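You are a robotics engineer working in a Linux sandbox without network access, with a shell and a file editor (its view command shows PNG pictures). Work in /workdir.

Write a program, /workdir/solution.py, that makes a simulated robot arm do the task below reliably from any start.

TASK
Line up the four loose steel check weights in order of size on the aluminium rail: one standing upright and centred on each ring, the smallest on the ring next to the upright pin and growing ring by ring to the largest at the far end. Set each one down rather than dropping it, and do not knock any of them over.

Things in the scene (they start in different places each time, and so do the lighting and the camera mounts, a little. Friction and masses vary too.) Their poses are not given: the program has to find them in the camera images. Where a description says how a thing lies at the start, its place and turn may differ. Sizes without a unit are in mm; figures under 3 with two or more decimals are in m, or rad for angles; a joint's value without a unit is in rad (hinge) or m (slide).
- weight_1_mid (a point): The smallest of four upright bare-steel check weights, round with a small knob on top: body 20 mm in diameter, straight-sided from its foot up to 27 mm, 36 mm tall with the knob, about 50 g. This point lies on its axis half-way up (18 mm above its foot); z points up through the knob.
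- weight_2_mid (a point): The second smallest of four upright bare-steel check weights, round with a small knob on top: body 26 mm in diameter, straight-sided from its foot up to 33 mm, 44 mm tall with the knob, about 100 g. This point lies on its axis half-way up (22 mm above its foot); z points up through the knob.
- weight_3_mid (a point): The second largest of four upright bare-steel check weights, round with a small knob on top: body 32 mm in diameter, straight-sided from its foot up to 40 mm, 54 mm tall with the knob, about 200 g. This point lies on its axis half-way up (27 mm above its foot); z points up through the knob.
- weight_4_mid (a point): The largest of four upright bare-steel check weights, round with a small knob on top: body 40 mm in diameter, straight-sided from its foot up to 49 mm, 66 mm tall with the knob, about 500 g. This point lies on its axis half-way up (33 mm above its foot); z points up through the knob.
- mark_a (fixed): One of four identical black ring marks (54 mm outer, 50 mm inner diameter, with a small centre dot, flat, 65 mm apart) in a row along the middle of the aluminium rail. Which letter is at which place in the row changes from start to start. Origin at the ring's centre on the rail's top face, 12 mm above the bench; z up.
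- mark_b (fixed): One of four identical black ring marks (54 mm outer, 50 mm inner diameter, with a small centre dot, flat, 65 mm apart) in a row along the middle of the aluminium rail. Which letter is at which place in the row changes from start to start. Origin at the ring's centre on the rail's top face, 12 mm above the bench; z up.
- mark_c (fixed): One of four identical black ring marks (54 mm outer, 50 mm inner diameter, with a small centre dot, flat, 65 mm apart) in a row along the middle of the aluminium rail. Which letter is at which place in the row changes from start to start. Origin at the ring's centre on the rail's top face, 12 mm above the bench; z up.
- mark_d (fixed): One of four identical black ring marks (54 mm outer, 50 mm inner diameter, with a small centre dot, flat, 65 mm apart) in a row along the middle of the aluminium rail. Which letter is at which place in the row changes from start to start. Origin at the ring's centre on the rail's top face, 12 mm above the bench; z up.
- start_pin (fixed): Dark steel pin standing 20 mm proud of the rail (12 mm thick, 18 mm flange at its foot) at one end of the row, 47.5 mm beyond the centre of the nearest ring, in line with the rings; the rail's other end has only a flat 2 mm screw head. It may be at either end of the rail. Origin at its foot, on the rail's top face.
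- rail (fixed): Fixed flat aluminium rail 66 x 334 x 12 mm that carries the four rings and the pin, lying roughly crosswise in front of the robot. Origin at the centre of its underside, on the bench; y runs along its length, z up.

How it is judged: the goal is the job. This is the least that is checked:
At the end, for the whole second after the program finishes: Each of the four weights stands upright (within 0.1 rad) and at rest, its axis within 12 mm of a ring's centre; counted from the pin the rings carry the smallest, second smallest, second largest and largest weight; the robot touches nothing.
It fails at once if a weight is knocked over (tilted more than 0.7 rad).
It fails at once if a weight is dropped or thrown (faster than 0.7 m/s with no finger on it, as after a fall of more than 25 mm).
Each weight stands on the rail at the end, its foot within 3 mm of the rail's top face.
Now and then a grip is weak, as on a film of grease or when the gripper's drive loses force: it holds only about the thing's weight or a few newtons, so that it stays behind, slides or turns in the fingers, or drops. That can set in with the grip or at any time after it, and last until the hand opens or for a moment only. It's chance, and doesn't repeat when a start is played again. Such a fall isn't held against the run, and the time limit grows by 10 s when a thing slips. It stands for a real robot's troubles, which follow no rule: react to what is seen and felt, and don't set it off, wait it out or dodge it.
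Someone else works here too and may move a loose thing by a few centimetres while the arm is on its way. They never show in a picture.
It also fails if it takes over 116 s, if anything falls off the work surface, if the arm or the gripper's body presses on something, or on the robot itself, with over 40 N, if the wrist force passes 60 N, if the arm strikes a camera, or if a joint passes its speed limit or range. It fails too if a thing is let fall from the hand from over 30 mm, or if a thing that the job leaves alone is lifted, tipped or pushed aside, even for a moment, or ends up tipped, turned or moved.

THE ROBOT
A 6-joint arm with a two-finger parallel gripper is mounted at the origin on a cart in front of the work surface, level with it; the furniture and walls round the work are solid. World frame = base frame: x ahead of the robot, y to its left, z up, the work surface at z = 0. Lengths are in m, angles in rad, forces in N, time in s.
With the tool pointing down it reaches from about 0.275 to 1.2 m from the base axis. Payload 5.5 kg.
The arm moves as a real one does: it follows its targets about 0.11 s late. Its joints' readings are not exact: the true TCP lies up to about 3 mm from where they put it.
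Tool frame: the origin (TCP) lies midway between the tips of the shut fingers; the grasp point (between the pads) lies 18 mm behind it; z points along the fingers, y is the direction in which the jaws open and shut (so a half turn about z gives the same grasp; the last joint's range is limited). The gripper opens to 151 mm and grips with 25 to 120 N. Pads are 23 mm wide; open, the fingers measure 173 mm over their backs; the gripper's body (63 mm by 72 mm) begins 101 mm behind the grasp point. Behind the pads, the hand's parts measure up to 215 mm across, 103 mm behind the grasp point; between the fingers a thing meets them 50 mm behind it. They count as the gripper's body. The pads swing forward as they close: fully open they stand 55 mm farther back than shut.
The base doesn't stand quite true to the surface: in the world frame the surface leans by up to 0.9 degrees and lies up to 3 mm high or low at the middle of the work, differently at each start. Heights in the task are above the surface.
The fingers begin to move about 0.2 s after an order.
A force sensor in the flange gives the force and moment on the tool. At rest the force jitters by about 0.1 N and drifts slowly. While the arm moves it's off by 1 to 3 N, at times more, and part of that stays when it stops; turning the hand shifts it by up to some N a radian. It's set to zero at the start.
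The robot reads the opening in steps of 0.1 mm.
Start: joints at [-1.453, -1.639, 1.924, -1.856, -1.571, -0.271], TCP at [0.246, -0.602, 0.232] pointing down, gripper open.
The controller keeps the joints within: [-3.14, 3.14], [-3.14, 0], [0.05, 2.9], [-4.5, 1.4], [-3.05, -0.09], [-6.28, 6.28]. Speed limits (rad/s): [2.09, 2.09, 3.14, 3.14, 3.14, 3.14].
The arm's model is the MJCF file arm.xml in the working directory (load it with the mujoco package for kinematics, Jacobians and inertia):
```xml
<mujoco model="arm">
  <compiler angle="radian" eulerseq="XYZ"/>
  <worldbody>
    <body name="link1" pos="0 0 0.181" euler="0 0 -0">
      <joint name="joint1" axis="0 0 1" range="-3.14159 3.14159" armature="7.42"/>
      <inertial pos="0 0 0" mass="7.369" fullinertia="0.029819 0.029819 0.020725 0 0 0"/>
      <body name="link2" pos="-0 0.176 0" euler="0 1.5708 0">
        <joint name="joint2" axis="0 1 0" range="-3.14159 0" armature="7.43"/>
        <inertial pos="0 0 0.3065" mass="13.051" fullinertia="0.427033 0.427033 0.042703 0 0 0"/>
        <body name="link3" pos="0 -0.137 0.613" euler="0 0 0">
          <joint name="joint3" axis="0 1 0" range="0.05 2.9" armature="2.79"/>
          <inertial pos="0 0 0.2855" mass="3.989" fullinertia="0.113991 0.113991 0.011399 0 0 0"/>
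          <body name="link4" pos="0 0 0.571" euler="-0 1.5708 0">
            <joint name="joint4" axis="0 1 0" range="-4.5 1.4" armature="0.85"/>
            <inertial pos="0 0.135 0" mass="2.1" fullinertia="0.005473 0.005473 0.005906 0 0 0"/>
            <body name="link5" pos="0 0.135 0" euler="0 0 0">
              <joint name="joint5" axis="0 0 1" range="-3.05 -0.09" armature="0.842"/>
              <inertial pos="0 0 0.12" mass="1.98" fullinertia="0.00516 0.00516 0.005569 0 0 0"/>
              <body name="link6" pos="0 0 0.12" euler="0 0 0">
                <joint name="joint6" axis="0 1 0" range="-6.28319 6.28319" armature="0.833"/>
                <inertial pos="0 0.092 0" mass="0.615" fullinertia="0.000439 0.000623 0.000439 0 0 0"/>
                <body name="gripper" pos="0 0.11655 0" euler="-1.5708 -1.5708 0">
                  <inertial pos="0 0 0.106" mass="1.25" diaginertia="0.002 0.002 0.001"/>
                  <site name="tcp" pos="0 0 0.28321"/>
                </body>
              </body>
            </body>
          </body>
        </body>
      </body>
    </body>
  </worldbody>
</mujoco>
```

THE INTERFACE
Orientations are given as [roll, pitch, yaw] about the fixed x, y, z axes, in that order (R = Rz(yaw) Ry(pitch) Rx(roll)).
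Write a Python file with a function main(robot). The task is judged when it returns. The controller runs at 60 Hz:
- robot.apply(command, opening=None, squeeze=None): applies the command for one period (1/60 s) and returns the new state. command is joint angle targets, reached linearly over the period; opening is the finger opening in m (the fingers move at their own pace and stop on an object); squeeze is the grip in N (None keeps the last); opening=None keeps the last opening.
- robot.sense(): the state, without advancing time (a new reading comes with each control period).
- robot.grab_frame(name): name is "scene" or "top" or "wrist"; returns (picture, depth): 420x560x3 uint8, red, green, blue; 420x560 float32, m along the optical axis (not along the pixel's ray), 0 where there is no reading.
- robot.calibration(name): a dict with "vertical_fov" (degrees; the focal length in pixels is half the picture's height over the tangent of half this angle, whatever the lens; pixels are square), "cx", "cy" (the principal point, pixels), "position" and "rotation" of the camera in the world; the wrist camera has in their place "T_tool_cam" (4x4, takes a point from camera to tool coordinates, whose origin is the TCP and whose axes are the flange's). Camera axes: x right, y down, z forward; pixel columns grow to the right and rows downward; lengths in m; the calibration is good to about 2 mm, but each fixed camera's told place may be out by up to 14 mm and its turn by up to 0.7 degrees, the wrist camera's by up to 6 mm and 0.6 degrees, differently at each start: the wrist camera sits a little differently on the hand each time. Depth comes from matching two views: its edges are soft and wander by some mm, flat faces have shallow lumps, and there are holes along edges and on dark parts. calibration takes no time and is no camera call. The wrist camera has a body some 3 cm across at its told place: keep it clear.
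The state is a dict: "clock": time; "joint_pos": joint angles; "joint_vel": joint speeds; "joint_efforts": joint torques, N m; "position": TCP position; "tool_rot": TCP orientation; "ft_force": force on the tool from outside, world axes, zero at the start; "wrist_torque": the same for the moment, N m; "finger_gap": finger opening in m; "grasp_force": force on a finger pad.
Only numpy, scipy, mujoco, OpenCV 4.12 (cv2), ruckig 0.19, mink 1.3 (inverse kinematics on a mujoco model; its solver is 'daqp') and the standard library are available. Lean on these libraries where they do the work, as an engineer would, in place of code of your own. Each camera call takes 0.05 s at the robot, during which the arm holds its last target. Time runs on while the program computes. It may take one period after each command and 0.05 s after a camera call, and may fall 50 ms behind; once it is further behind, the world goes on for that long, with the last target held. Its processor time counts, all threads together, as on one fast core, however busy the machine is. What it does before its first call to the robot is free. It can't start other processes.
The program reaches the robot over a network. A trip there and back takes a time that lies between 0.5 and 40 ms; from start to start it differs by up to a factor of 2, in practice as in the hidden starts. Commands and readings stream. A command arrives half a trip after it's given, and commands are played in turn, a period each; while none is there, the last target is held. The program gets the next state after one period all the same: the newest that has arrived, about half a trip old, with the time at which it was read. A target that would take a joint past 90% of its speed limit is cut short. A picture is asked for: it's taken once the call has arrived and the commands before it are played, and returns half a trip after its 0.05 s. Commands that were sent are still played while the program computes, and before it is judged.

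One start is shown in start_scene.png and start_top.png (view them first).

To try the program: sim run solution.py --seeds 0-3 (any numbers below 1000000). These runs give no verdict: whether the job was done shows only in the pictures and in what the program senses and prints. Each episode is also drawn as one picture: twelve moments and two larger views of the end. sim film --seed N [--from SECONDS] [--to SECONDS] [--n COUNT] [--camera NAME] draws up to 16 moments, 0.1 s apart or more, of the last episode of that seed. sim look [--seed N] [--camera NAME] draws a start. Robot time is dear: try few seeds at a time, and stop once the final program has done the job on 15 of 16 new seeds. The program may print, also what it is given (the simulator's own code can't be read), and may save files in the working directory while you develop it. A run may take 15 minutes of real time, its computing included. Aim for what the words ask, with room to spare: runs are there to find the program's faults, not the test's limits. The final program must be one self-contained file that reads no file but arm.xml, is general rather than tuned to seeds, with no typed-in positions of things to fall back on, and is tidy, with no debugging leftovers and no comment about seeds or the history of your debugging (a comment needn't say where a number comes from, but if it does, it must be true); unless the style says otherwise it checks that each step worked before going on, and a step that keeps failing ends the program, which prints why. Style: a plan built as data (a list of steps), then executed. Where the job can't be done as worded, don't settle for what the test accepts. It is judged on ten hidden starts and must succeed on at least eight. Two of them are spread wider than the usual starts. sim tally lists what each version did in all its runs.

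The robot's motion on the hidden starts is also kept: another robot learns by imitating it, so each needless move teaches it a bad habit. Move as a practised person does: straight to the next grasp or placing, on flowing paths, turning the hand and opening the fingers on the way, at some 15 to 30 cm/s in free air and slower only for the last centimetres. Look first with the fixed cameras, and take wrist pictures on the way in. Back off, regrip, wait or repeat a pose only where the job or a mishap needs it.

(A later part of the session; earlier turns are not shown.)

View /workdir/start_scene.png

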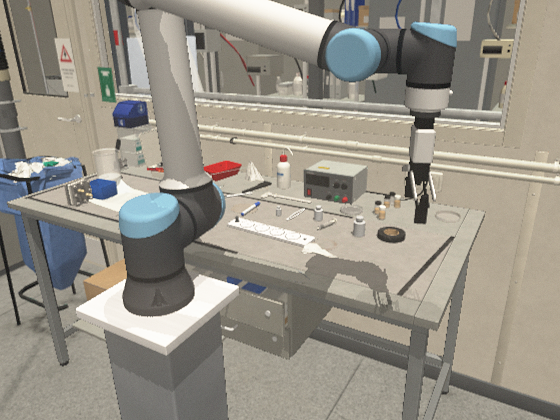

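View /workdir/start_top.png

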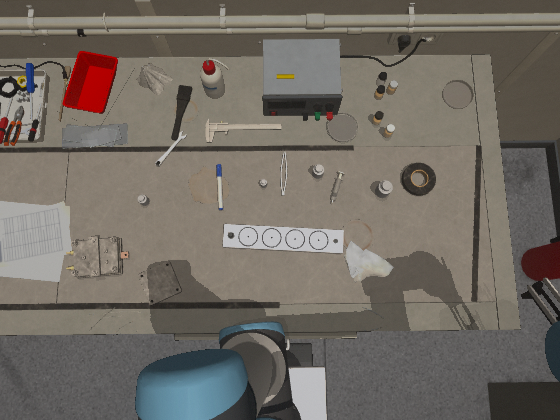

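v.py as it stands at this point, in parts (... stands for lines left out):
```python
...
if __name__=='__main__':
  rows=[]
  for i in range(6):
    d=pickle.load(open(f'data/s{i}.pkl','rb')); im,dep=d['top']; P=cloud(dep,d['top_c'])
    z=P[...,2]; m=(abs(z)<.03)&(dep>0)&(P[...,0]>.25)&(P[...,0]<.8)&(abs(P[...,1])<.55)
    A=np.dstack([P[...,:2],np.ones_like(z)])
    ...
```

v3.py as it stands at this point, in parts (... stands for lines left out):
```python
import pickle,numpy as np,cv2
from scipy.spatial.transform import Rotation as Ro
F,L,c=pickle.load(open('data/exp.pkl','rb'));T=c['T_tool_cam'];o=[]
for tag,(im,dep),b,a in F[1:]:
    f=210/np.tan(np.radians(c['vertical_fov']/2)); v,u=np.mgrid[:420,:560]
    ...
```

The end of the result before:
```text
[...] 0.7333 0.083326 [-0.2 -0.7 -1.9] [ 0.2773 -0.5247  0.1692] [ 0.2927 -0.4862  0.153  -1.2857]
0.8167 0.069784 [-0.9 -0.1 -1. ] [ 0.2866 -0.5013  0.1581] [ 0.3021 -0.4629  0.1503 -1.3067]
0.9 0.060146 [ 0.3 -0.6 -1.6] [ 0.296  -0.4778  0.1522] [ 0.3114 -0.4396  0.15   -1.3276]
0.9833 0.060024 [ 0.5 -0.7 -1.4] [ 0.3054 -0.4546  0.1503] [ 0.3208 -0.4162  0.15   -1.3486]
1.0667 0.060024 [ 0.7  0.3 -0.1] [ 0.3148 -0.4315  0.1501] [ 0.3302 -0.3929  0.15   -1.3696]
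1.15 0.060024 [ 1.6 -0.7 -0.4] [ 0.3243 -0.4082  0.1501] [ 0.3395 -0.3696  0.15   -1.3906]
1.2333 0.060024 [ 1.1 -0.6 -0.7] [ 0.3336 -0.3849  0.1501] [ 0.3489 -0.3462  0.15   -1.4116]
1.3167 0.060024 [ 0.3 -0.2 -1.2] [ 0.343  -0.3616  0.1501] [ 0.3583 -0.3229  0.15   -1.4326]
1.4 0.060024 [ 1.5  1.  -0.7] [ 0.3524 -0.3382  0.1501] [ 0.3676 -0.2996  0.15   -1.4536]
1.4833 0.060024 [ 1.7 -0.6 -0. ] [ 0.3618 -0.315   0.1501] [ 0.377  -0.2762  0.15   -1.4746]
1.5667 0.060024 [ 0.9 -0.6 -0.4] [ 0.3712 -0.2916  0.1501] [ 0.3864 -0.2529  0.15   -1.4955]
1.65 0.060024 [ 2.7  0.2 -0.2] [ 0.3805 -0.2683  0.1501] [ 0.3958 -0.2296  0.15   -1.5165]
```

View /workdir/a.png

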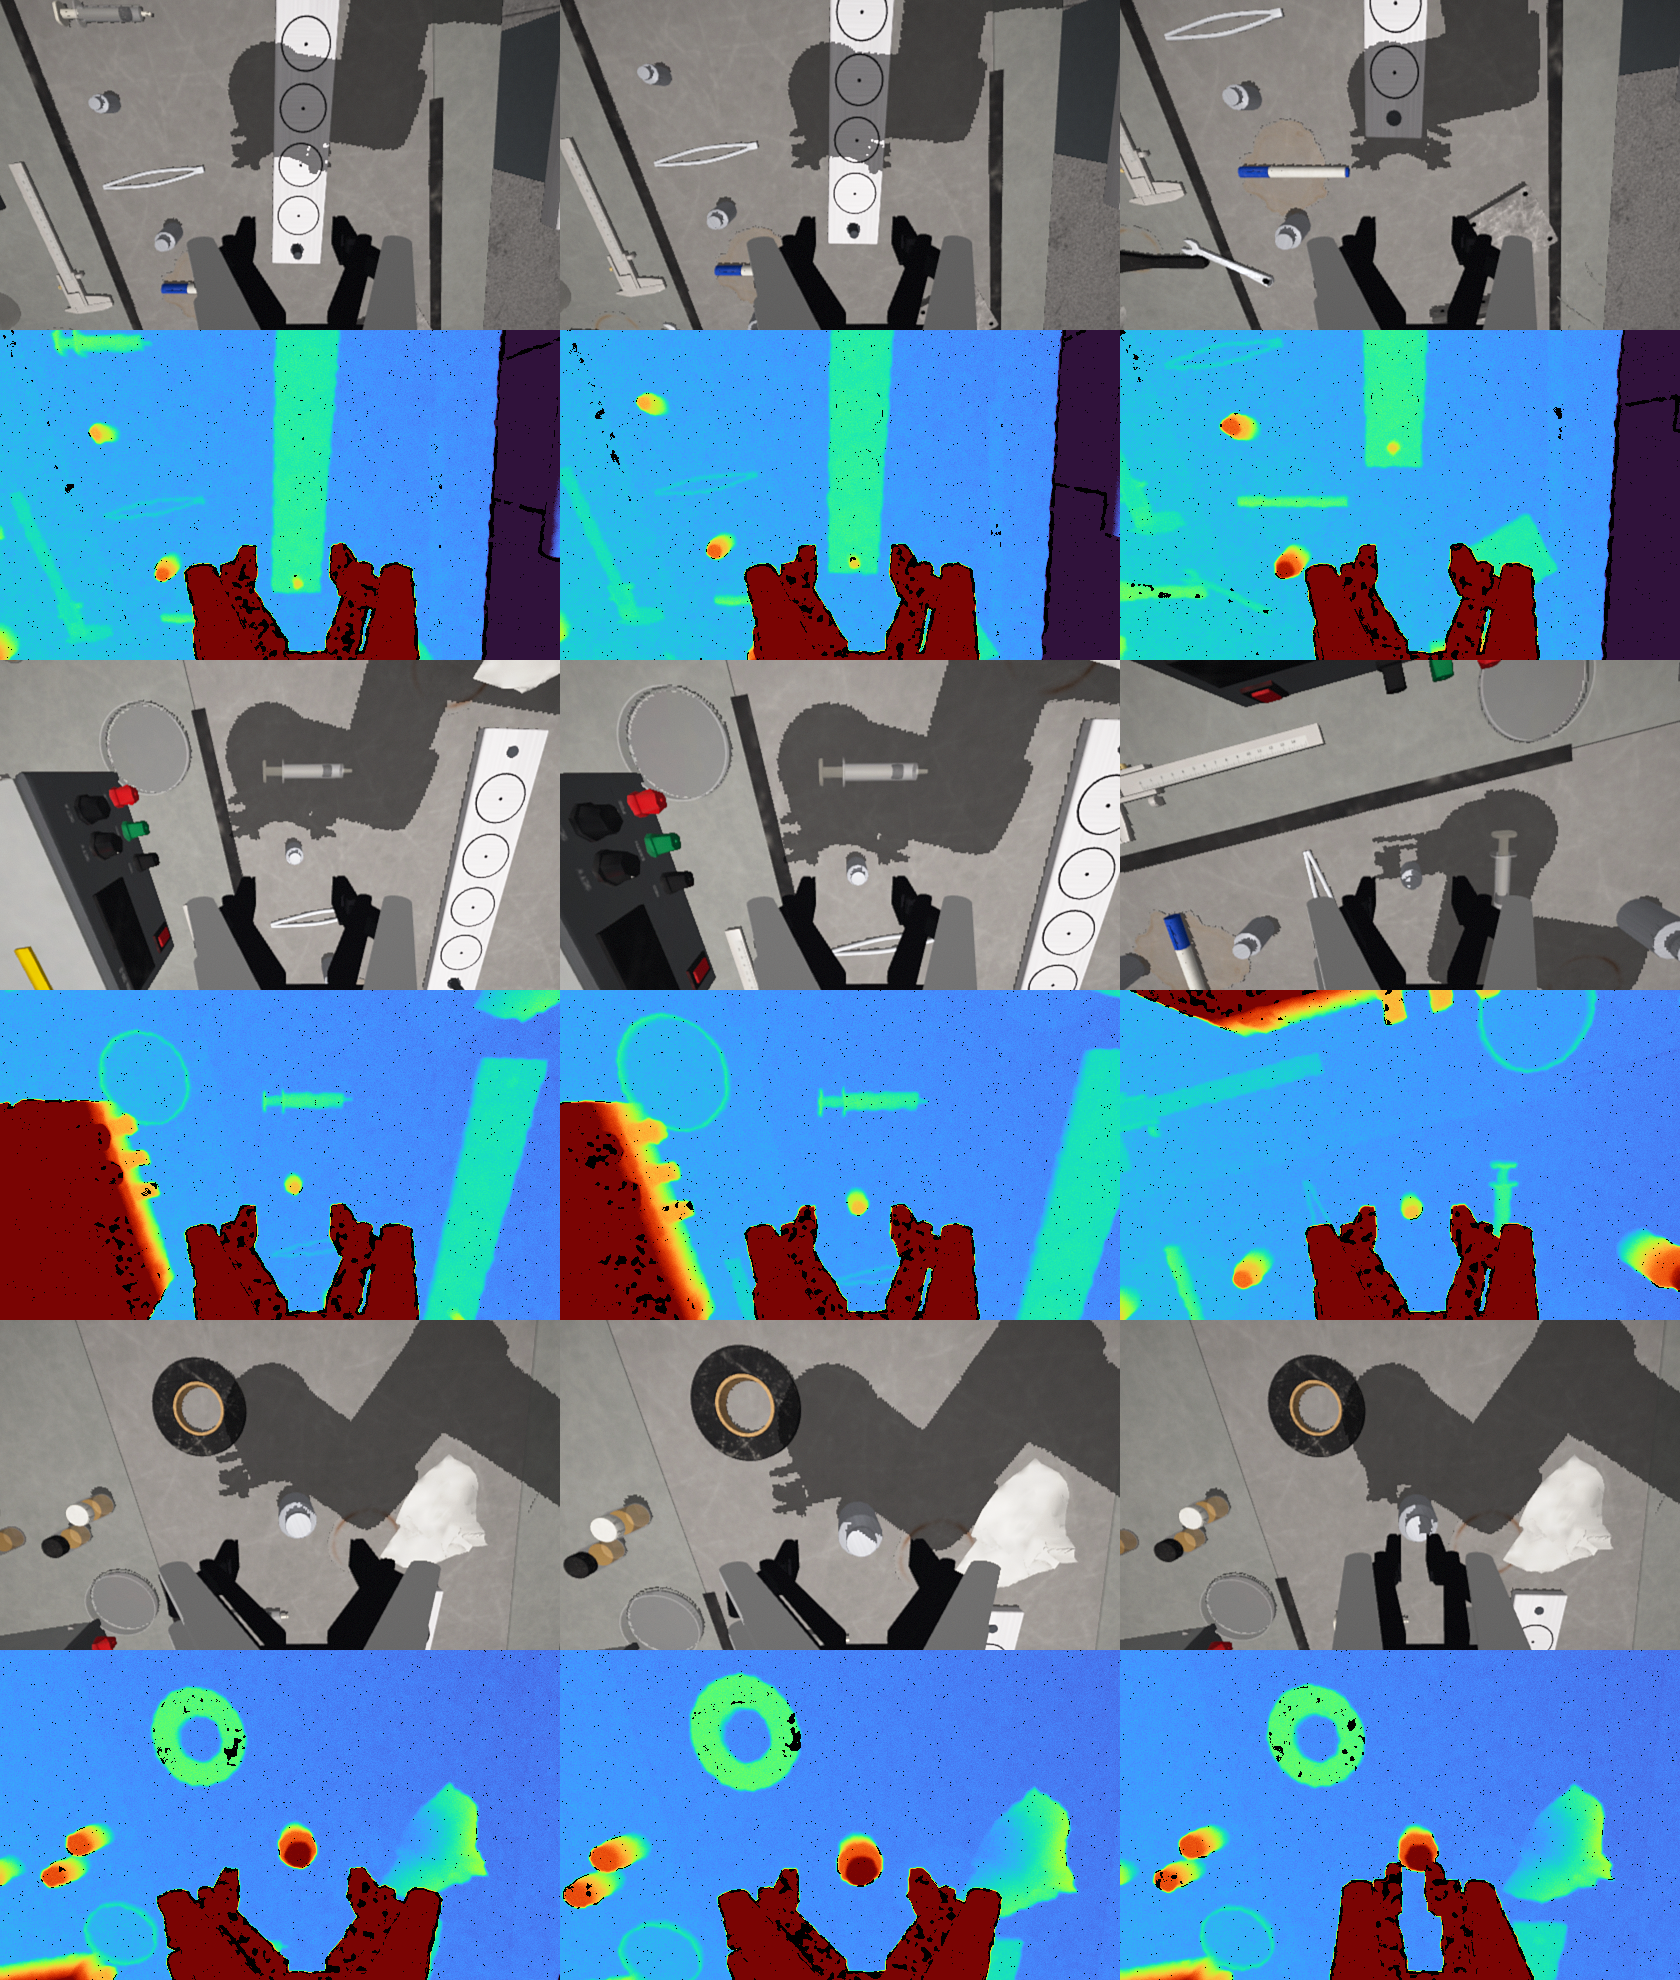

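```bash
cd /workdir; cat > p1.py <<'E'
"""Stand four check weights on the rail's rings, growing in size away from the pin.

The top camera surveys the bench, a plan is built as a list of steps, and the
steps are executed with wrist pictures and the force sensor guiding each one.
Lengths are in m, angles in rad, forces in N.
"""
from dataclasses import dataclass, field

import cv2
import mink
import mujoco
import numpy as np
import ruckig
from scipy import ndimage
from scipy.optimize import least_squares, linear_sum_assignment
from scipy.spatial.transform import Rotation

cv2.setNumThreads(1)

DT = 1 / 60

# Diameter, height of the straight side, and overall height of each weight.
WEIGHT_SIZES = [(0.020, 0.027, 0.036), (0.026, 0.033, 0.044),
                (0.032, 0.040, 0.054), (0.040, 0.049, 0.066)]
RAIL_LENGTH, RAIL_WIDTH, RAIL_HEIGHT = 0.334, 0.066, 0.012
RING_RADIUS = 0.026
RING_PLACES = 0.065 * (np.arange(4) - 1.5)
PIN_PLACE = RING_PLACES[0] - 0.0475
PIN_HEIGHT = 0.020

PAD_HALF_WIDTH = 0.0115
FINGER_LINK = 0.0793


class Mishap(Exception):
    """A step did not have the effect it should have."""


def unit(angle):
    return np.array([np.cos(angle), np.sin(angle)])


def pad_setback(gap):
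    """How far behind the TCP the fingertips stand at this opening."""
    return FINGER_LINK - np.sqrt(FINGER_LINK ** 2 - (gap / 2) ** 2)


@dataclass(eq=False)
class Weight:
    rank: int
    diameter: float
    shoulder: float
    height: float
    xy: np.ndarray
    foot_z: float = 0.0


@dataclass
class Rail:
    centre: np.ndarray
    heading: float  # from the pin towards the far end
    top_z: float

    def at(self, place):
        return self.centre + place * unit(self.heading)

    def covers(self, xy, margin=0.0):
        offset = xy - self.centre
        return ((abs(offset @ unit(self.heading)) < RAIL_LENGTH / 2 + margin)
                & (abs(offset @ unit(self.heading + np.pi / 2)) < RAIL_WIDTH / 2 + margin))


# ---------------------------------------------------------------- seeing

class Lens:
    def __init__(self, calibration, rows=420, columns=560):
        self.focal = rows / 2 / np.tan(np.radians(calibration["vertical_fov"]) / 2)
        self.centre = np.array([calibration["cx"], calibration["cy"]])
        pixels = np.dstack(np.meshgrid(np.arange(columns), np.arange(rows)))
        self.rays = self.ray(pixels).astype(np.float32)

    def ray(self, pixel):
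        flat = (pixel - self.centre) / self.focal
        return np.concatenate([flat, np.ones_like(flat[..., :1])], axis=-1)

    def pixel(self, point):
        return point[..., :2] / point[..., 2:] * self.focal + self.centre


class View:
    """A picture with its world points and their heights above the bench."""

    def __init__(self, lens, picture, depth, rotation, position):
        self.lens, self.picture = lens, picture
        self.rotation, self.position = rotation, position
        self.valid = depth > 0
        self.grey = cv2.cvtColor(picture, cv2.COLOR_RGB2GRAY).astype(np.float32)
        self.points = cv2.transform(lens.rays * depth[..., None],
                                    np.column_stack([rotation, position]))
        self.plane = self._fit_bench()
        a, b, c = self.plane
        self.height = cv2.transform(self.points, np.array([[-a, -b, 1, -c]])) * self.valid

    def _fit_bench(self):
        points = self.points[::6, ::6][self.valid[::6, ::6]].astype(float)
        points = points[abs(points[:, 2]) < 0.04]
        basis = np.column_stack([points[:, :2], np.ones(len(points))])
        plane = np.array([0, 0, np.median(points[:, 2])])
        for band in (0.012, 0.008, 0.005, 0.004, 0.003):
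            near = abs(points[:, 2] - basis @ plane) < band
            plane = np.linalg.lstsq(basis[near], points[near, 2], rcond=None)[0]
        return plane

    def bench_z(self, xy):
        return xy @ self.plane[:2] + self.plane[2]

    def pixel(self, xy, height):
        world = np.concatenate([xy, (self.bench_z(xy) + height)[..., None]], axis=-1)
        return self.lens.pixel((world - self.position) @ self.rotation).astype(np.float32)

    def sample(self, image, xy, height):
        """The image's values at a 2-D array of places at one height above the bench."""
        return cv2.remap(image, self.pixel(xy, height), None, cv2.INTER_LINEAR)

    def smooth_height(self, sigma):
        support = cv2.GaussianBlur(self.valid.astype(np.float32), None, sigma)
        return cv2.GaussianBlur(self.height, None, sigma) / np.maximum(support, 1e-3)

    def ink(self, width):
        """Darkness, 0 to 1, of lines under `width` pixels wide at the rail's height."""
        ground = cv2.morphologyEx(self.grey, cv2.MORPH_CLOSE, np.ones((width, width), np.uint8))
        on_rail = abs(self.smooth_height(1.5) - RAIL_HEIGHT) < 0.009
        return (ground - self.grey) / (ground + 10) * on_rail


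def grid(centre, reach, pitch):
    ticks = np.arange(-round(reach / pitch), round(reach / pitch) + 1) * pitch
    return np.dstack(np.meshgrid(ticks, ticks, indexing="ij")) + centre


def ring_outlines(heading, count=24):
    circle = RING_RADIUS * unit(np.arange(count) * 2 * np.pi / count).T
    return (np.outer(RING_PLACES, unit(heading))[:, None] + circle).reshape(-1, 2)


def match_rings(view, ink, centres, headings):
    """The best of the given rail poses: (mean ink under its rings, centre, heading)."""
    centres = centres.reshape(-1, 2)
    best = (-1.0, None, None)
    for heading in headings:
        score = view.sample(ink, centres[:, None] + ring_outlines(heading), RAIL_HEIGHT).mean(1)
        if score.max() > best[0]:
            best = (score.max(), centres[score.argmax()], heading)
    return best


def survey_rail(view):
    """Find the row of rings in the top view, and the end that has the pin."""
    ink, pitch = np.minimum(view.ink(5), 0.3), 0.002
    middle = np.median(view.points[view.valid & (abs(view.height) < 0.003)][::20, :2], axis=0)
    places = grid(middle, 0.55, pitch)
    radius = np.linalg.norm(grid(0, 0.032, pitch), axis=2)
    line = abs(radius - RING_RADIUS) < 0.002
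    blank = radius < RING_RADIUS - 0.005
    ringness = cv2.filter2D(view.sample(ink, places, RAIL_HEIGHT), -1,
                            line / line.sum() - blank / blank.sum())
    peaks = ringness == cv2.dilate(ringness, np.ones((15, 15), np.uint8))
    rings = places[peaks][np.argsort(-ringness[peaks])[:8]]
    fits = []
    for i, first in enumerate(rings):
        for second in rings[:i]:
            step = second - first
            if abs(np.linalg.norm(step) - np.diff(RING_PLACES)[0]) < 0.006:
                heading = np.arctan2(step[1], step[0])
                for turned in heading + np.linspace(-0.04, 0.04, 5):
                    centres = first - np.outer(RING_PLACES, unit(turned))
                    fits.append(match_rings(view, ink, centres, [turned]))
    if not fits:
        raise Mishap("the rail is not in the top picture")
    _, centre, heading = max(fits, key=lambda fit: fit[0])
    _, centre, heading = match_rings(view, view.ink(5), grid(centre, 0.003, 0.0005),
                                     heading + np.linspace(-0.03, 0.03, 13))
    rail = Rail(centre, heading, view.bench_z(centre) + RAIL_HEIGHT)
    if pin_likeness(view, rail.at(-PIN_PLACE)) > pin_likeness(view, rail.at(PIN_PLACE)):
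        rail.heading += np.pi
    return rail


def pin_likeness(view, xy):
    """The pin makes a larger dark spot than the screw head, and a bump in the depth."""
    places = grid(xy, 0.018, 0.001)
    radius = np.linalg.norm(places - xy, axis=2)
    around = (radius > 0.014) & (radius < 0.018)
    grey = view.sample(view.grey, places, RAIL_HEIGHT + 0.005)
    height = view.sample(view.smooth_height(1), places, RAIL_HEIGHT + 0.010)
    darkness = 1 - grey[radius < 0.012].mean() / np.median(grey[around])
    bump = height[radius < 0.005].mean() - np.median(height[around])
    return darkness + 0.5 * bump / PIN_HEIGHT


def survey_weights(view, rail):
    """Find the four weights in the top view: lone, round, uncoloured bumps of the right size."""
    height, half = view.smooth_height(1), 14
    peaks = (height == cv2.dilate(height, np.ones((9, 9), np.uint8))) \
        & (height > 0.017) & (height < 0.085)
    rail_colour = np.median(view.sample(view.picture, grid(rail.centre, 0.02, 0.004),
                                        RAIL_HEIGHT).reshape(-1, 3), axis=0)
    places, costs = [], []
    for row, column in np.argwhere(peaks[half:-half, half:-half]):
        window = np.s_[row:row + 2 * half + 1, column:column + 2 * half + 1]
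        peak = height[window][half, half]
        labels, _ = ndimage.label(height[window] > 0.7 * peak)
        blob = labels == labels[half, half]
        points = view.points[window][blob & view.valid[window]]
        if len(points) < 5:
            continue
        middle = points.mean(axis=0).astype(float)
        if rail.covers(middle[:2]):
            continue
        pixel_size = np.linalg.norm(middle - view.position) / view.lens.focal
        width = 2 * np.sqrt(blob.sum() / np.pi) * pixel_size
        colours = view.picture[window] / rail_colour
        body = colours[ndimage.binary_dilation(blob, iterations=2)
                       & (height[window] > 0.4 * peak)]
        tint = np.percentile(np.ptp(body, axis=1) / (body.max(axis=1) + 0.1), 90)
        brightness = np.median(colours[blob])
        contrast = body.mean(axis=1).std() / (body.mean() + 0.01)
        unlike_steel = (max(tint - 0.15, 0) / 0.05) ** 2 \
            + (max(0.45 - brightness, 0) / 0.05) ** 2 + (max(0.12 - contrast, 0) / 0.02) ** 2
        remote = (np.linalg.norm(middle[:2] - rail.centre) / 0.25) ** 2
        # The soft depth makes a weight look narrower and, the smaller it is, lower.
        costs.append([((peak - (1.33 * tall - 0.021)) / 0.003) ** 2
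                      + min(((width - (0.95 * diameter - 0.006)) / 0.003) ** 2, 20)
                      + unlike_steel + remote for diameter, _, tall in WEIGHT_SIZES])
        places.append(middle[:2])
        #DBG if min(costs[-1])<45: print('   cand',middle[:2].round(3),'h %.1f w %.1f tint %.2f br %.2f con %.2f'%(peak*1e3,width*1e3,tint,brightness,contrast),np.round(costs[-1]))
    if len(places) < len(WEIGHT_SIZES):
        raise Mishap("fewer than four weights are in the top picture")
    _, chosen = linear_sum_assignment(np.transpose(costs))
    return [Weight(rank, *WEIGHT_SIZES[rank], places[k], view.bench_z(places[k]))
            for rank, k in enumerate(chosen)]


def true_mount(lens, mount, picture, gap):
    """Correct the wrist camera's told place by where the open fingertips appear."""
    grey = cv2.cvtColor(picture, cv2.COLOR_RGB2GRAY)
    rotation, told = mount[:3, :3], mount[:3, 3]
    corners = np.array([[PAD_HALF_WIDTH, side * gap / 2, -pad_setback(gap)] for side in (-1, 1)])
    seen, half, zoom = [], 28, 4
    for inner, (u, v) in zip((np.max, np.min), lens.pixel((corners - told) @ rotation).astype(int)):
        patch = cv2.resize(grey[v - half:v + half, u - half:u + half], None, fx=zoom, fy=zoom)
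        labels, _ = ndimage.label(patch < np.percentile(patch, 3) + 22)
        finger = labels == np.bincount(labels[-1], minlength=2)[1:].argmax() + 1
        top = np.argmax(finger.sum(axis=1) > 8 * zoom)
        edge = inner(np.nonzero(finger[top:top + 4 * zoom])[1], initial=half * zoom) \
            if not finger[top].any() else inner(np.nonzero(finger[top:top + 4 * zoom])[1])
        seen.append((np.array([edge, top]) + 0.5) / zoom - 0.5 + [u - half, v - half])
    fit = least_squares(lambda at: (lens.pixel((corners - at) @ rotation) - seen).ravel(), told)
    #DBG print('mount',((fit.x-told)*1e3).round(1),fit.fun.round(1))
    corrected = mount.copy()
    if np.linalg.norm(fit.x - told) < 0.012 and abs(fit.fun).max() < 2.5:
        corrected[:3, 3] = fit.x
    return corrected
E
cat > t1.py <<'E'
exec(open('p1.py').read().replace('#DBG ',''))
import pickle,time
for i in range(6):
    d=pickle.load(open(f'data/s{i}.pkl','rb'));c=d['top_c'];L=Lens(c);t=time.process_time()
    v=View(L,*d['top'],Rotation.from_euler('xyz',c['rotation']).as_matrix(),c['position'])
    r=survey_rail(v);print(i,r,pin_likeness(v,r.at(PIN_PLACE)),pin_likeness(v,r.at(-PIN_PLACE)));W=survey_weights(v,r);print(time.process_time()-t)
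    true_mount(Lens(d['wrist_c']),d['wrist_c']['T_tool_cam'],d['wrist'][0],.1508)
    if i==0:r0,W0=r,W
F,Lg,c=pickle.load(open('data/exp.pkl','rb'));L=Lens(c)
prof=np.full((800,1600,3),255,'u1')
for M in (c['T_tool_cam'],true_mount(L,c['T_tool_cam'],F[0][1][0],.1508)):
  prof[:]=255;k=0
  for tag,f,b,a in F[1:]:
    R=Rotation.from_euler('xyz',a['tool_rot']).as_matrix();t=time.process_time()
    v=View(L,*f,R@M[:3,:3],R@M[:3,3]+a['position']);t1=time.process_time()-t
    ink=v.ink(7);s,ce,h=match_rings(v,cv2.GaussianBlur(ink,None,1.2),grid(r0.centre,.03,.002),[r0.heading])
    s,ce,h=match_rings(v,ink,grid(ce,.003,.0005),h+np.linspace(-.02,.02,9))
    print(tag,'rail %.2f'%s,(ce*1e3).round(1),round(h,3),'bench',v.plane.round(4),round(v.bench_z(a['position'][:2])*1e3,1),round(t1,3),round(time.process_time()-t,3))
    for w in W0:
        m=v.valid&(np.linalg.norm(v.points[...,:2]-w.xy,axis=2)<.04)&(v.height<w.height+.004)
        kn=m&(v.height>w.height-.005);bd=m&(v.height>.6*w.shoulder)
        if kn.sum()>10:
            cc,rr=cv2.minEnclosingCircle(v.points[bd][:,:2]*1000)
            print('      w',w.rank,(v.points[kn][:,:2].mean(0)*1e3).round(1),np.round(cc,1),round(rr,1),'top',np.percentile(v.height[kn],75).round(4))
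            if tag in('w1hi','w1lo','w4hi','w4lo') and w.rank==int(tag[1])-1:
                for q,hh in zip(np.linalg.norm(v.points[m][:,:2]-v.points[kn][:,:2].mean(0),axis=1),v.height[m]): cv2.circle(prof,(int(k*400+q*1e4),int(750-hh*1e4)),1,(0,0,0))
                k+=1
cv2.imwrite('a.png',prof)
print([(s['clock'],round(s['position'][1],4),t and round(t[1],4)) for s,t in Lg if 3.8<s['clock']<4.2])
E
OPENBLAS_NUM_THREADS=1 python t1.py
```

View /workdir/a.png

```text
0 Rail(centre=array([ 0.48206845, -0.02299987]), heading=np.float64(-1.7711442767905914), top_z=np.float64(0.013976964953095597)) 0.6195429 0.18528572
   cand [0.98  0.324] h 79.9 w 40.7 tint 0.05 br 0.54 con 0.08 [342. 229. 124.  37.]
   cand [0.938 0.639] h 25.2 w 36.8 tint 0.10 br 0.53 con 0.28 [ 31.  47. 100. 205.]
   cand [ 0.94  -0.382] h 43.8 w 23.1 tint 0.35 br 0.79 con 0.24 [64. 28. 27. 89.]
   cand [0.898 0.642] h 28.8 w 39.5 tint 0.10 br 0.66 con 0.27 [ 30.  38.  84. 177.]
   cand [ 0.846 -0.336] h 49.1 w 20.8 tint 0.25 br 0.17 con 0.55 [100.  54.  40.  87.]
   cand [ 0.805 -0.363] h 47.5 w 20.7 tint 0.37 br 0.90 con 0.23 [77. 35. 26. 79.]
   cand [ 0.697 -0.1  ] h 27.8 w 14.6 tint 0.04 br 0.73 con 0.16 [  1.  13.  70. 189.]
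   cand [0.668 0.068] h 39.2 w 17.5 tint 0.04 br 0.76 con 0.25 [ 20.   1.  21. 105.]
   cand [0.658 0.228] h 48.7 w 23.9 tint 0.03 br 0.77 con 0.28 [68. 18.  2. 45.]
   cand [ 0.584 -0.317] h 63.5 w 33.6 tint 0.04 br 0.74 con 0.18 [171.  97.  29.   3.]
   cand [0.481 0.459] h 49.9 w 62.1 tint 0.06 br 0.65 con 0.18 [82. 41. 24. 55.]
   cand [0.482 0.424] h 43.5 w 55.8 tint 0.07 br 0.64 con 0.25 [54. 27. 29. 83.]
   cand [0.477 0.49 ] h 39.7 w 53.5 tint 0.07 br 0.63 con 0.15 [ 42.  25.  38. 106.]
   cand [0.47 0.42] h 37.9 w 69.1 tint 0.07 br 0.66 con 0.25 [ 37.  23.  42. 116.]
   cand [0.461 0.462] h 51.1 w 78.7 tint 0.07 br 0.64 con 0.18 [89. 44. 24. 51.]
   cand [0.447 0.428] h 38.0 w 85.1 tint 0.07 br 0.66 con 0.26 [ 37.  23.  41. 115.]
   cand [0.438 0.423] h 45.1 w 59.5 tint 0.07 br 0.67 con 0.27 [60. 30. 27. 75.]
   cand [0.428 0.493] h 41.9 w 53.1 tint 0.07 br 0.62 con 0.17 [49. 26. 33. 93.]
   cand [0.43 0.46] h 46.5 w 69.4 tint 0.07 br 0.64 con 0.19 [66. 33. 26. 70.]
   cand [ 0.403 -0.255] h 23.2 w 47.4 tint 0.05 br 0.82 con 0.09 [ 24.  45. 107. 234.]
   cand [ 0.401 -0.317] h 19.8 w 40.7 tint 0.06 br 0.79 con 0.13 [ 27.  57. 129. 255.]
   cand [ 0.403 -0.261] h 22.6 w 52.7 tint 0.05 br 0.80 con 0.11 [ 23.  46. 110. 238.]
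   cand [ 0.399 -0.27 ] h 23.0 w 50.3 tint 0.06 br 0.79 con 0.11 [ 23.  45. 107. 234.]
0.11471926700000001
mount [ 4.4 -1.2  4.1] [-0. -1.  0.  1.]
1 Rail(centre=array([0.42390564, 0.04978721]), heading=np.float64(4.763628813814958), top_z=np.float64(0.008448818197647942)) 0.52645373 0.14987497
   cand [0.958 0.343] h 79.3 w 43.0 tint 0.08 br 0.66 con 0.16 [331. 220. 116.  37.]
   cand [ 0.95  -0.334] h 47.2 w 25.0 tint 0.10 br 0.16 con 0.66 [102.  55.  42.  88.]
   cand [ 0.923 -0.359] h 45.0 w 23.2 tint 0.40 br 0.97 con 0.31 [80. 40. 35. 93.]
   cand [0.889 0.66 ] h 21.8 w 39.8 tint 0.12 br 0.83 con 0.25 [ 32.  57. 123. 241.]
   cand [0.856 0.661] h 24.9 w 44.5 tint 0.12 br 0.65 con 0.36 [ 29.  47. 103. 221.]
   cand [ 0.833 -0.312] h 45.7 w 20.7 tint 0.27 br 0.21 con 0.61 [80. 42. 39. 98.]
   cand [ 0.788 -0.342] h 46.4 w 21.1 tint 0.37 br 1.09 con 0.32 [74. 33. 27. 83.]
   cand [0.628 0.167] h 62.0 w 32.8 tint 0.11 br 0.82 con 0.27 [158.  87.  22.   4.]
   cand [ 0.587 -0.036] h 51.2 w 25.8 tint 0.05 br 0.81 con 0.21 [84. 27.  1. 32.]
   cand [ 0.57  -0.231] h 37.2 w 20.0 tint 0.06 br 0.78 con 0.31 [ 19.   2.  24. 115.]
   cand [0.541 0.159] h 24.0 w 13.2 tint 0.05 br 0.83 con 0.25 [  1.  24.  94. 224.]
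   cand [0.464 0.436] h 42.9 w 51.8 tint 0.09 br 0.70 con 0.16 [51. 26. 29. 86.]
   cand [0.46  0.475] h 45.3 w 69.1 tint 0.08 br 0.71 con 0.13 [61. 30. 26. 74.]
   cand [0.46  0.512] h 42.7 w 49.5 tint 0.09 br 0.69 con 0.10 [52. 27. 31. 89.]
   cand [0.452 0.472] h 45.8 w 81.1 tint 0.08 br 0.70 con 0.13 [63. 31. 26. 72.]
   cand [0.442 0.477] h 45.7 w 92.4 tint 0.08 br 0.70 con 0.13 [62. 30. 26. 72.]
   cand [ 0.416 -0.224] h 17.2 w 50.3 tint 0.07 br 1.06 con 0.13 [ 32.  67. 147. 294.]
   cand [0.423 0.44 ] h 38.2 w 77.3 tint 0.09 br 0.71 con 0.21 [ 37.  22.  40. 113.]
   cand [0.417 0.471] h 49.5 w 65.5 tint 0.09 br 0.69 con 0.14 [80. 39. 23. 56.]
   cand [0.415 0.434] h 43.2 w 55.6 tint 0.09 br 0.72 con 0.20 [52. 26. 29. 84.]
   cand [ 0.392 -0.305] h 19.4 w 37.2 tint 0.07 br 0.99 con 0.10 [ 29.  59. 130. 255.]
   cand [ 0.387 -0.274] h 20.0 w 45.4 tint 0.07 br 0.98 con 0.09 [ 29.  58. 130. 267.]
   cand [0.41  0.509] h 44.1 w 49.3 tint 0.09 br 0.67 con 0.11 [56. 28. 29. 81.]
   cand [ 0.384 -0.244] h 22.8 w 38.1 tint 0.07 br 0.97 con 0.08 [ 27.  49. 112. 224.]
   cand [0.367 0.279] h 17.9 w 60.5 tint 0.08 br 0.72 con 0.12 [ 30.  63. 141. 286.]
0.09884327300000006
mount [3.8 4.5 3.1] [-0.  -0.5  0.   0.5]
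2 Rail(centre=array([ 0.50484989, -0.00369946]), heading=np.float64(4.213223018905536), top_z=np.float64(0.019467497788296432)) 0.66509676 0.1889784
   cand [0.98 0.33] h 74.8 w 38.4 tint 0.08 br 0.49 con 0.14 [281. 180.  89.  17.]
   cand [ 0.943 -0.373] h 48.7 w 22.3 tint 0.40 br 0.90 con 0.27 [92. 45. 31. 77.]
   cand [0.967 0.645] h 20.1 w 28.0 tint 0.12 br 0.38 con 0.45 [ 37.  56. 119. 257.]
   cand [0.866 0.648] h 24.6 w 46.4 tint 0.12 br 0.36 con 0.49 [ 33.  51. 108. 230.]
   cand [ 0.81  -0.356] h 48.6 w 22.7 tint 0.37 br 1.01 con 0.27 [86. 39. 24. 70.]
   cand [0.815 0.656] h 22.9 w 61.4 tint 0.15 br 0.35 con 0.68 [ 35.  57. 120. 247.]
   cand [0.694 0.023] h 35.5 w 16.4 tint 0.03 br 0.86 con 0.24 [ 10.   2.  34. 129.]
   cand [ 0.682 -0.035] h 53.8 w 23.9 tint 0.08 br 0.86 con 0.25 [94. 33.  2. 26.]
   cand [0.681 0.261] h 24.1 w 16.5 tint 0.08 br 0.72 con 0.28 [  4.  22.  88. 224.]
   cand [ 0.561 -0.198] h 67.0 w 30.2 tint 0.03 br 0.85 con 0.24 [199. 112.  33.   1.]
   cand [0.481 0.467] h 47.9 w 62.2 tint 0.09 br 0.85 con 0.25 [72. 35. 25. 63.]
   cand [0.48  0.429] h 42.4 w 55.6 tint 0.09 br 0.83 con 0.32 [50. 26. 31. 89.]
   cand [0.474 0.486] h 39.3 w 68.8 tint 0.09 br 0.84 con 0.18 [ 41.  24.  39. 108.]
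   cand [0.462 0.479] h 37.8 w 88.2 tint 0.09 br 0.84 con 0.21 [ 37.  24.  43. 117.]
   cand [0.46  0.488] h 38.8 w 77.5 tint 0.09 br 0.84 con 0.16 [ 40.  24.  40. 111.]
   cand [ 0.43  -0.243] h 20.5 w 46.9 tint 0.08 br 0.97 con 0.06 [ 34.  62. 132. 268.]
   cand [0.456 0.46 ] h 45.0 w 95.1 tint 0.09 br 0.84 con 0.24 [60. 30. 27. 76.]
   cand [0.451 0.42 ] h 35.7 w 73.6 tint 0.09 br 0.85 con 0.33 [ 32.  23.  48. 130.]
   cand [0.446 0.433] h 37.0 w 90.6 tint 0.09 br 0.84 con 0.34 [ 34.  23.  44. 122.]
   cand [ 0.41  -0.316] h 18.2 w 38.7 tint 0.08 br 0.94 con 0.12 [ 30.  63. 140. 269.]
   cand [0.431 0.489] h 41.1 w 56.8 tint 0.09 br 0.83 con 0.24 [46. 25. 34. 97.]
   cand [0.433 0.455] h 47.0 w 66.7 tint 0.09 br 0.84 con 0.27 [68. 33. 25. 67.]
   cand [0.433 0.421] h 47.4 w 51.9 tint 0.09 br 0.83 con 0.39 [70. 34. 24. 65.]
   cand [ 0.409 -0.253] h 22.2 w 38.7 tint 0.08 br 0.95 con 0.09 [ 26.  49. 114. 229.]
0.0810526789999999
mount [ 5.8 -0.9  1.8] [ 0.   0.5 -0.  -0.5]
3 Rail(centre=array([0.45704153, 0.00308466]), heading=np.float64(1.8333512792644842), top_z=np.float64(0.01382011953601585)) 0.5385952 0.17866062
   cand [0.966 0.317] h 84.0 w 36.4 tint 0.07 br 0.56 con 0.09 [390. 267. 146.  43.]
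   cand [ 0.931 -0.388] h 40.8 w 22.7 tint 0.36 br 0.68 con 0.29 [ 56.  27.  35. 109.]
   cand [0.863 0.632] h 31.8 w 43.9 tint 0.11 br 0.57 con 0.39 [ 32.  33.  69. 160.]
   cand [ 0.796 -0.37 ] h 48.8 w 21.8 tint 0.34 br 0.90 con 0.28 [81. 34. 20. 66.]
   cand [0.666 0.071] h 64.9 w 31.4 tint 0.06 br 0.76 con 0.29 [182. 102.  28.   1.]
   cand [ 0.638 -0.168] h 48.0 w 21.3 tint 0.06 br 0.76 con 0.26 [58. 14.  3. 53.]
   cand [0.558 0.164] h 39.9 w 17.8 tint 0.06 br 0.76 con 0.25 [ 22.   1.  19. 101.]
   cand [ 0.497 -0.35 ] h 25.4 w 13.5 tint 0.06 br 0.74 con 0.32 [  2.  21.  87. 212.]
   cand [0.471 0.409] h 43.3 w 55.3 tint 0.08 br 0.64 con 0.25 [52. 26. 29. 84.]
   cand [0.468 0.442] h 46.1 w 63.9 tint 0.08 br 0.64 con 0.17 [64. 31. 26. 71.]
   cand [0.458 0.48 ] h 39.5 w 52.9 tint 0.08 br 0.61 con 0.14 [ 41.  24.  38. 106.]
   cand [0.461 0.432] h 46.2 w 78.7 tint 0.08 br 0.64 con 0.17 [64. 31. 25. 70.]
   cand [0.46  0.414] h 36.9 w 81.1 tint 0.08 br 0.64 con 0.25 [ 34.  23.  44. 122.]
   cand [ 0.416 -0.258] h 20.7 w 51.0 tint 0.07 br 0.85 con 0.08 [ 30.  58. 127. 262.]
   cand [0.426 0.432] h 45.3 w 74.1 tint 0.08 br 0.64 con 0.18 [61. 30. 26. 74.]
   cand [ 0.407 -0.263] h 21.3 w 53.5 tint 0.07 br 0.84 con 0.10 [ 26.  52. 119. 252.]
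   cand [0.424 0.409] h 46.5 w 56.8 tint 0.08 br 0.66 con 0.25 [65. 32. 25. 68.]
   cand [0.419 0.477] h 40.8 w 53.9 tint 0.08 br 0.61 con 0.13 [45. 25. 35. 99.]
   cand [ 0.395 -0.298] h 23.5 w 49.5 tint 0.07 br 0.78 con 0.10 [ 24.  44. 105. 230.]
   cand [ 0.396 -0.316] h 24.2 w 37.9 tint 0.07 br 0.78 con 0.11 [ 23.  42. 101. 207.]
   cand [ 0.399 -0.276] h 21.8 w 55.4 tint 0.07 br 0.80 con 0.10 [ 25.  49. 116. 247.]
   cand [ 0.399 -0.271] h 21.8 w 50.2 tint 0.07 br 0.81 con 0.10 [ 25.  50. 116. 247.]
0.08011078000000005
mount [0.7 0.3 5.2] [-0.  -0.3  0.   0.3]
4 Rail(centre=array([ 0.48670421, -0.09772302]), heading=np.float64(1.3504386270971593), top_z=np.float64(0.001765412693335175)) 0.59033865 0.17297353
   cand [0.963 0.326] h 77.8 w 36.2 tint 0.17 br 0.57 con 0.12 [314. 207. 103.  22.]
   cand [ 0.939 -0.351] h 49.0 w 24.4 tint 0.17 br 0.14 con 0.64 [111.  61.  43.  84.]
   cand [ 0.916 -0.379] h 46.3 w 23.9 tint 0.44 br 0.75 con 0.27 [94. 50. 41. 93.]
   cand [0.934 0.64 ] h 22.1 w 40.7 tint 0.20 br 0.43 con 0.40 [ 35.  59. 125. 243.]
   cand [0.881 0.636] h 28.7 w 30.7 tint 0.19 br 0.43 con 0.37 [ 32.  37.  71. 173.]
   cand [ 0.78  -0.359] h 45.2 w 23.7 tint 0.41 br 0.71 con 0.32 [79. 38. 33. 88.]
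   cand [ 0.698 -0.021] h 50.4 w 19.8 tint 0.10 br 0.85 con 0.33 [67. 19.  3. 47.]
   cand [ 0.641 -0.024] h 40.9 w 17.6 tint 0.17 br 0.85 con 0.17 [25.  2. 17. 95.]
   cand [ 0.621 -0.285] h 25.6 w 13.5 tint 0.14 br 0.84 con 0.29 [  1.  20.  85. 210.]
   cand [0.6   0.292] h 66.7 w 33.7 tint 0.11 br 0.82 con 0.32 [199. 118.  41.   3.]
   cand [0.467 0.426] h 44.6 w 56.0 tint 0.19 br 0.70 con 0.28 [60. 31. 29. 80.]
   cand [0.464 0.464] h 43.1 w 64.5 tint 0.19 br 0.72 con 0.18 [55. 29. 32. 88.]
   cand [0.458 0.499] h 38.6 w 50.9 tint 0.19 br 0.69 con 0.15 [ 42.  26.  43. 114.]
   cand [0.45  0.424] h 36.5 w 82.7 tint 0.19 br 0.71 con 0.31 [ 35.  25.  48. 127.]
   cand [0.449 0.418] h 36.2 w 73.7 tint 0.19 br 0.72 con 0.29 [ 34.  25.  49. 129.]
   cand [0.433 0.459] h 48.3 w 79.4 tint 0.19 br 0.70 con 0.19 [76. 38. 26. 64.]
   cand [ 0.397 -0.238] h 20.9 w 44.5 tint 0.15 br 0.87 con 0.10 [ 25.  52. 120. 252.]
   cand [0.421 0.419] h 47.2 w 57.2 tint 0.19 br 0.73 con 0.29 [71. 35. 26. 68.]
   cand [ 0.382 -0.308] h 21.8 w 38.6 tint 0.18 br 0.86 con 0.10 [ 25.  49. 115. 231.]
   cand [0.415 0.495] h 40.1 w 48.6 tint 0.19 br 0.68 con 0.14 [ 46.  27.  39. 106.]
   cand [0.415 0.459] h 45.7 w 67.9 tint 0.19 br 0.70 con 0.20 [65. 33. 29. 75.]
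   cand [ 0.378 -0.254] h 27.3 w 33.5 tint 0.17 br 0.85 con 0.07 [ 26.  38.  77. 180.]
   cand [0.359 0.27 ] h 17.3 w 48.3 tint 0.19 br 0.72 con 0.12 [ 33.  68. 148. 295.]
0.07623586100000002
mount [ 0.5  0.4 -2.3] [-0. -1.  0.  1.]
5 Rail(centre=array([0.46738148, 0.05504327]), heading=np.float64(1.916775280291246), top_z=np.float64(0.0013792194032320026)) 0.61657333 0.13271746
   cand [0.972 0.325] h 79.6 w 40.2 tint 0.23 br 0.53 con 0.15 [337. 225. 120.  34.]
   cand [0.88  0.636] h 31.3 w 37.6 tint 0.24 br 0.51 con 0.37 [ 34.  36.  73. 155.]
   cand [ 0.794 -0.366] h 45.3 w 23.6 tint 0.43 br 0.93 con 0.29 [86. 45. 39. 95.]
   cand [0.628 0.013] h 26.5 w 12.0 tint 0.18 br 0.83 con 0.28 [  1.  19.  84. 201.]
   cand [ 0.532 -0.152] h 39.4 w 17.8 tint 0.19 br 0.92 con 0.25 [ 22.   2.  21. 105.]
   cand [0.535 0.149] h 54.0 w 24.1 tint 0.20 br 0.87 con 0.22 [97. 35.  2. 26.]
   cand [0.475 0.422] h 46.1 w 55.8 tint 0.25 br 0.71 con 0.25 [67. 34. 28. 73.]
   cand [ 0.457 -0.271] h 64.8 w 29.1 tint 0.17 br 0.93 con 0.27 [181.  97.  26.   3.]
   cand [0.473 0.447] h 51.4 w 59.5 tint 0.25 br 0.71 con 0.19 [93. 47. 26. 53.]
   cand [0.474 0.492] h 40.8 w 51.4 tint 0.25 br 0.70 con 0.14 [ 48.  28.  38. 102.]
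   cand [0.453 0.441] h 49.0 w 89.1 tint 0.25 br 0.71 con 0.17 [80. 41. 26. 61.]
   cand [ 0.407 -0.25 ] h 19.8 w 51.9 tint 0.19 br 0.87 con 0.07 [ 33.  62. 134. 272.]
   cand [ 0.406 -0.254] h 20.0 w 54.3 tint 0.22 br 0.87 con 0.08 [ 33.  62. 134. 272.]
   cand [ 0.396 -0.312] h 19.2 w 38.5 tint 0.23 br 0.86 con 0.08 [ 36.  66. 140. 266.]
   cand [0.435 0.421] h 43.1 w 62.5 tint 0.25 br 0.73 con 0.26 [55. 29. 32. 88.]
   cand [ 0.396 -0.302] h 19.3 w 43.9 tint 0.23 br 0.85 con 0.07 [ 36.  67. 140. 276.]
   cand [ 0.4   -0.261] h 22.1 w 50.3 tint 0.22 br 0.86 con 0.07 [ 32.  56. 121. 251.]
   cand [0.426 0.452] h 48.5 w 65.1 tint 0.25 br 0.71 con 0.18 [78. 40. 27. 63.]
   cand [ 0.399 -0.258] h 22.2 w 45.9 tint 0.22 br 0.86 con 0.07 [ 33.  57. 122. 252.]
   cand [0.419 0.49 ] h 37.5 w 55.7 tint 0.25 br 0.67 con 0.15 [ 39.  27.  47. 122.]
0.08555651799999997
mount [-2.5 -1.2 -0.7] [ 0.   0.5 -0.  -0.5]
mount [ 4.4 -1.2  4.1] [-0. -1.  0.  1.]
rail rail 0.58 [476.1 -20.5] -1.776 bench [0.0105 0.0054 0.0015] 6.9 0.003 0.02
      w 0 [685.6 -96.3] [688.6 -97.6] 12.9 top 0.0366
      w 1 [661.7  70. ] [655.1  74.7] 25.5 top 0.0443
      w 2 [660.1 229.4] [663.2 228. ] 38.8 top 0.0541
railmove rail 0.53 [476.1  -9. ] -1.776 bench [0.0107 0.0055 0.0013] 7.1 0.003 0.018
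      w 0 [685.9 -85.5] [690.6 -87.1] 14.9 top 0.0365
      w 1 [662.4  80.4] [667.6  83.9] 17.7 top 0.0441
      w 2 [656.4 239.6] [657.6 230. ] 38.2 top 0.055
rail2 rail 0.25 [474.6 -20. ] -1.781 bench [0.0121 0.0062 0.0011] 8.4 0.003 0.018
      w 1 [661.8  71.3] [666.8  70.6] 17.5 top 0.0444
      w 2 [651.5 230.5] [650.6 236.8] 27.3 top 0.0543
w1hi rail 0.53 [476.6 -17.5] -1.776 bench [ 0.0113  0.0041 -0.0013] 6.1 0.004 0.018
      w 0 [688.1 -95.4] [688.4 -93.1] 11.3 top 0.0361
w1lo rail 0.55 [475.6 -17. ] -1.776 bench [ 0.0119  0.004  -0.0017] 6.1 0.003 0.018
      w 0 [688.9 -95.2] [707.1 -96.7] 29.4 top 0.0363
w1lo_turn rail 0.07 [473.1 -21. ] -1.751 bench [0.0024 0.012  0.0057] 6.1 0.004 0.018
      w 0 [684.5 -97.3] [ 688.5 -100. ] 36.9 top 0.0363
      w 1 [661.7  67.9] [657.   76.5] 21.1 top 0.0442
      w 3 [ 576.6 -305.5] [ 569.6 -315.9] 25.5 top 0.0655
w4hi rail 0.00 [462.1 -52. ] -1.761 bench [0.0087 0.0049 0.0006] 4.2 0.004 0.018
      w 3 [ 580.3 -315.5] [ 581.7 -311.2] 23.8 top 0.0666
w4lo rail 0.06 [475.6 -17.5] -1.751 bench [0.0091 0.0051 0.0005] 4.2 0.003 0.019
      w 3 [ 579.9 -315.6] [ 581.  -310.6] 23.9 top 0.0668
w4closed rail 0.08 [478.1 -18. ] -1.771 bench [0.0089 0.005  0.0006] 4.2 0.004 0.018
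      w 3 [ 580.3 -315.6] [ 587.6 -307.2] 31.0 top 0.0668
rail rail 0.57 [476.6 -25. ] -1.776 bench [ 0.0105  0.0054 -0.0026] 2.8 0.003 0.018
      w 0 [ 686.  -100.8] [ 689.  -102.1] 12.9 top 0.0366
      w 1 [662.1  65.5] [655.5  70.2] 25.5 top 0.0443
      w 2 [660.5 224.9] [668.8 228.1] 36.3 top 0.0541
railmove rail 0.53 [476.1 -13.5] -1.776 bench [ 0.0107  0.0055 -0.0027] 3.0 0.003 0.017
      w 0 [686.3 -90. ] [691.  -91.6] 14.9 top 0.0365
      w 1 [662.8  75.9] [668.   79.4] 17.7 top 0.0441
      w 2 [656.8 235.1] [663.1 225.9] 38.5 top 0.055
rail2 rail 0.25 [475.1 -24.5] -1.776 bench [ 0.0121  0.0062 -0.003 ] 4.3 0.003 0.016
      w 1 [662.2  66.8] [667.2  66.1] 17.5 top 0.0444
      w 2 [651.9 226. ] [650.6 236.8] 27.9 top 0.0543
w1hi rail 0.52 [476.6 -22. ] -1.776 bench [ 0.0113  0.0041 -0.0054] 2.0 0.003 0.017
      w 0 [688.9 -99.8] [707.3 -94.1] 28.1 top 0.0362
w1lo rail 0.55 [476.1 -21.5] -1.776 bench [ 0.0119  0.004  -0.0058] 2.1 0.003 0.018
      w 0 [688.1 -99.5] [693.4 -97.9] 35.7 top 0.0363
w1lo_turn rail 0.07 [475.6 -20.5] -1.771 bench [0.0024 0.012  0.0016] 2.0 0.003 0.018
      w 0 [688.6 -97.7] [ 690.5 -100.4] 38.1 top 0.0364
      w 1 [666.2  68. ] [661.5  76.6] 21.1 top 0.0442
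      w 3 [ 581.1 -305.4] [ 572.6 -317. ] 27.3 top 0.0655
w4hi rail 0.00 [462.1 -56. ] -1.756 bench [ 0.0087  0.0049 -0.0034] 0.1 0.003 0.018
      w 3 [ 580.7 -320. ] [ 582.1 -315.7] 23.8 top 0.0666
w4lo rail 0.06 [476.1 -22. ] -1.751 bench [ 0.0091  0.0051 -0.0036] 0.1 0.003 0.018
      w 3 [ 580.3 -320.1] [ 581.4 -315.1] 23.9 top 0.0668
w4closed rail 0.08 [478.1 -22.5] -1.766 bench [ 0.0089  0.005  -0.0035] 0.1 0.003 0.02
      w 3 [ 580.7 -320.1] [ 587.8 -309.8] 32.2 top 0.0668
[(3.8167, np.float64(0.0451), 0.0717), (3.8333, np.float64(0.0476), 0.0759), (3.85, np.float64(0.0504), 0.0803), (3.8667, np.float64(0.0534), 0.0848), (3.95, np.float64(0.0711), None), (3.9667, np.float64(0.0744), 0.0893), (3.9833, np.float64(0.0772), 0.0939), (4.0, np.float64(0.0793), 0.0986), (4.0167, np.float64(0.0809), 0.1033), (4.0333, np.float64(0.0823), 0.1079), (4.05, np.float64(0.0839), 0.1126), (4.0667, np.float64(0.086), 0.1173), (4.0833, np.float64(0.0887), 0.1219), (4.1, np.float64(0.0918), 0.1266), (4.1167, np.float64(0.0953), 0.1313), (4.1333, np.float64(0.0991), 0.1359), (4.15, np.float64(0.1032), 0.1405), (4.1667, np.float64(0.1074), 0.1451), (4.1833, np.float64(0.1118), 0.1496)]
```

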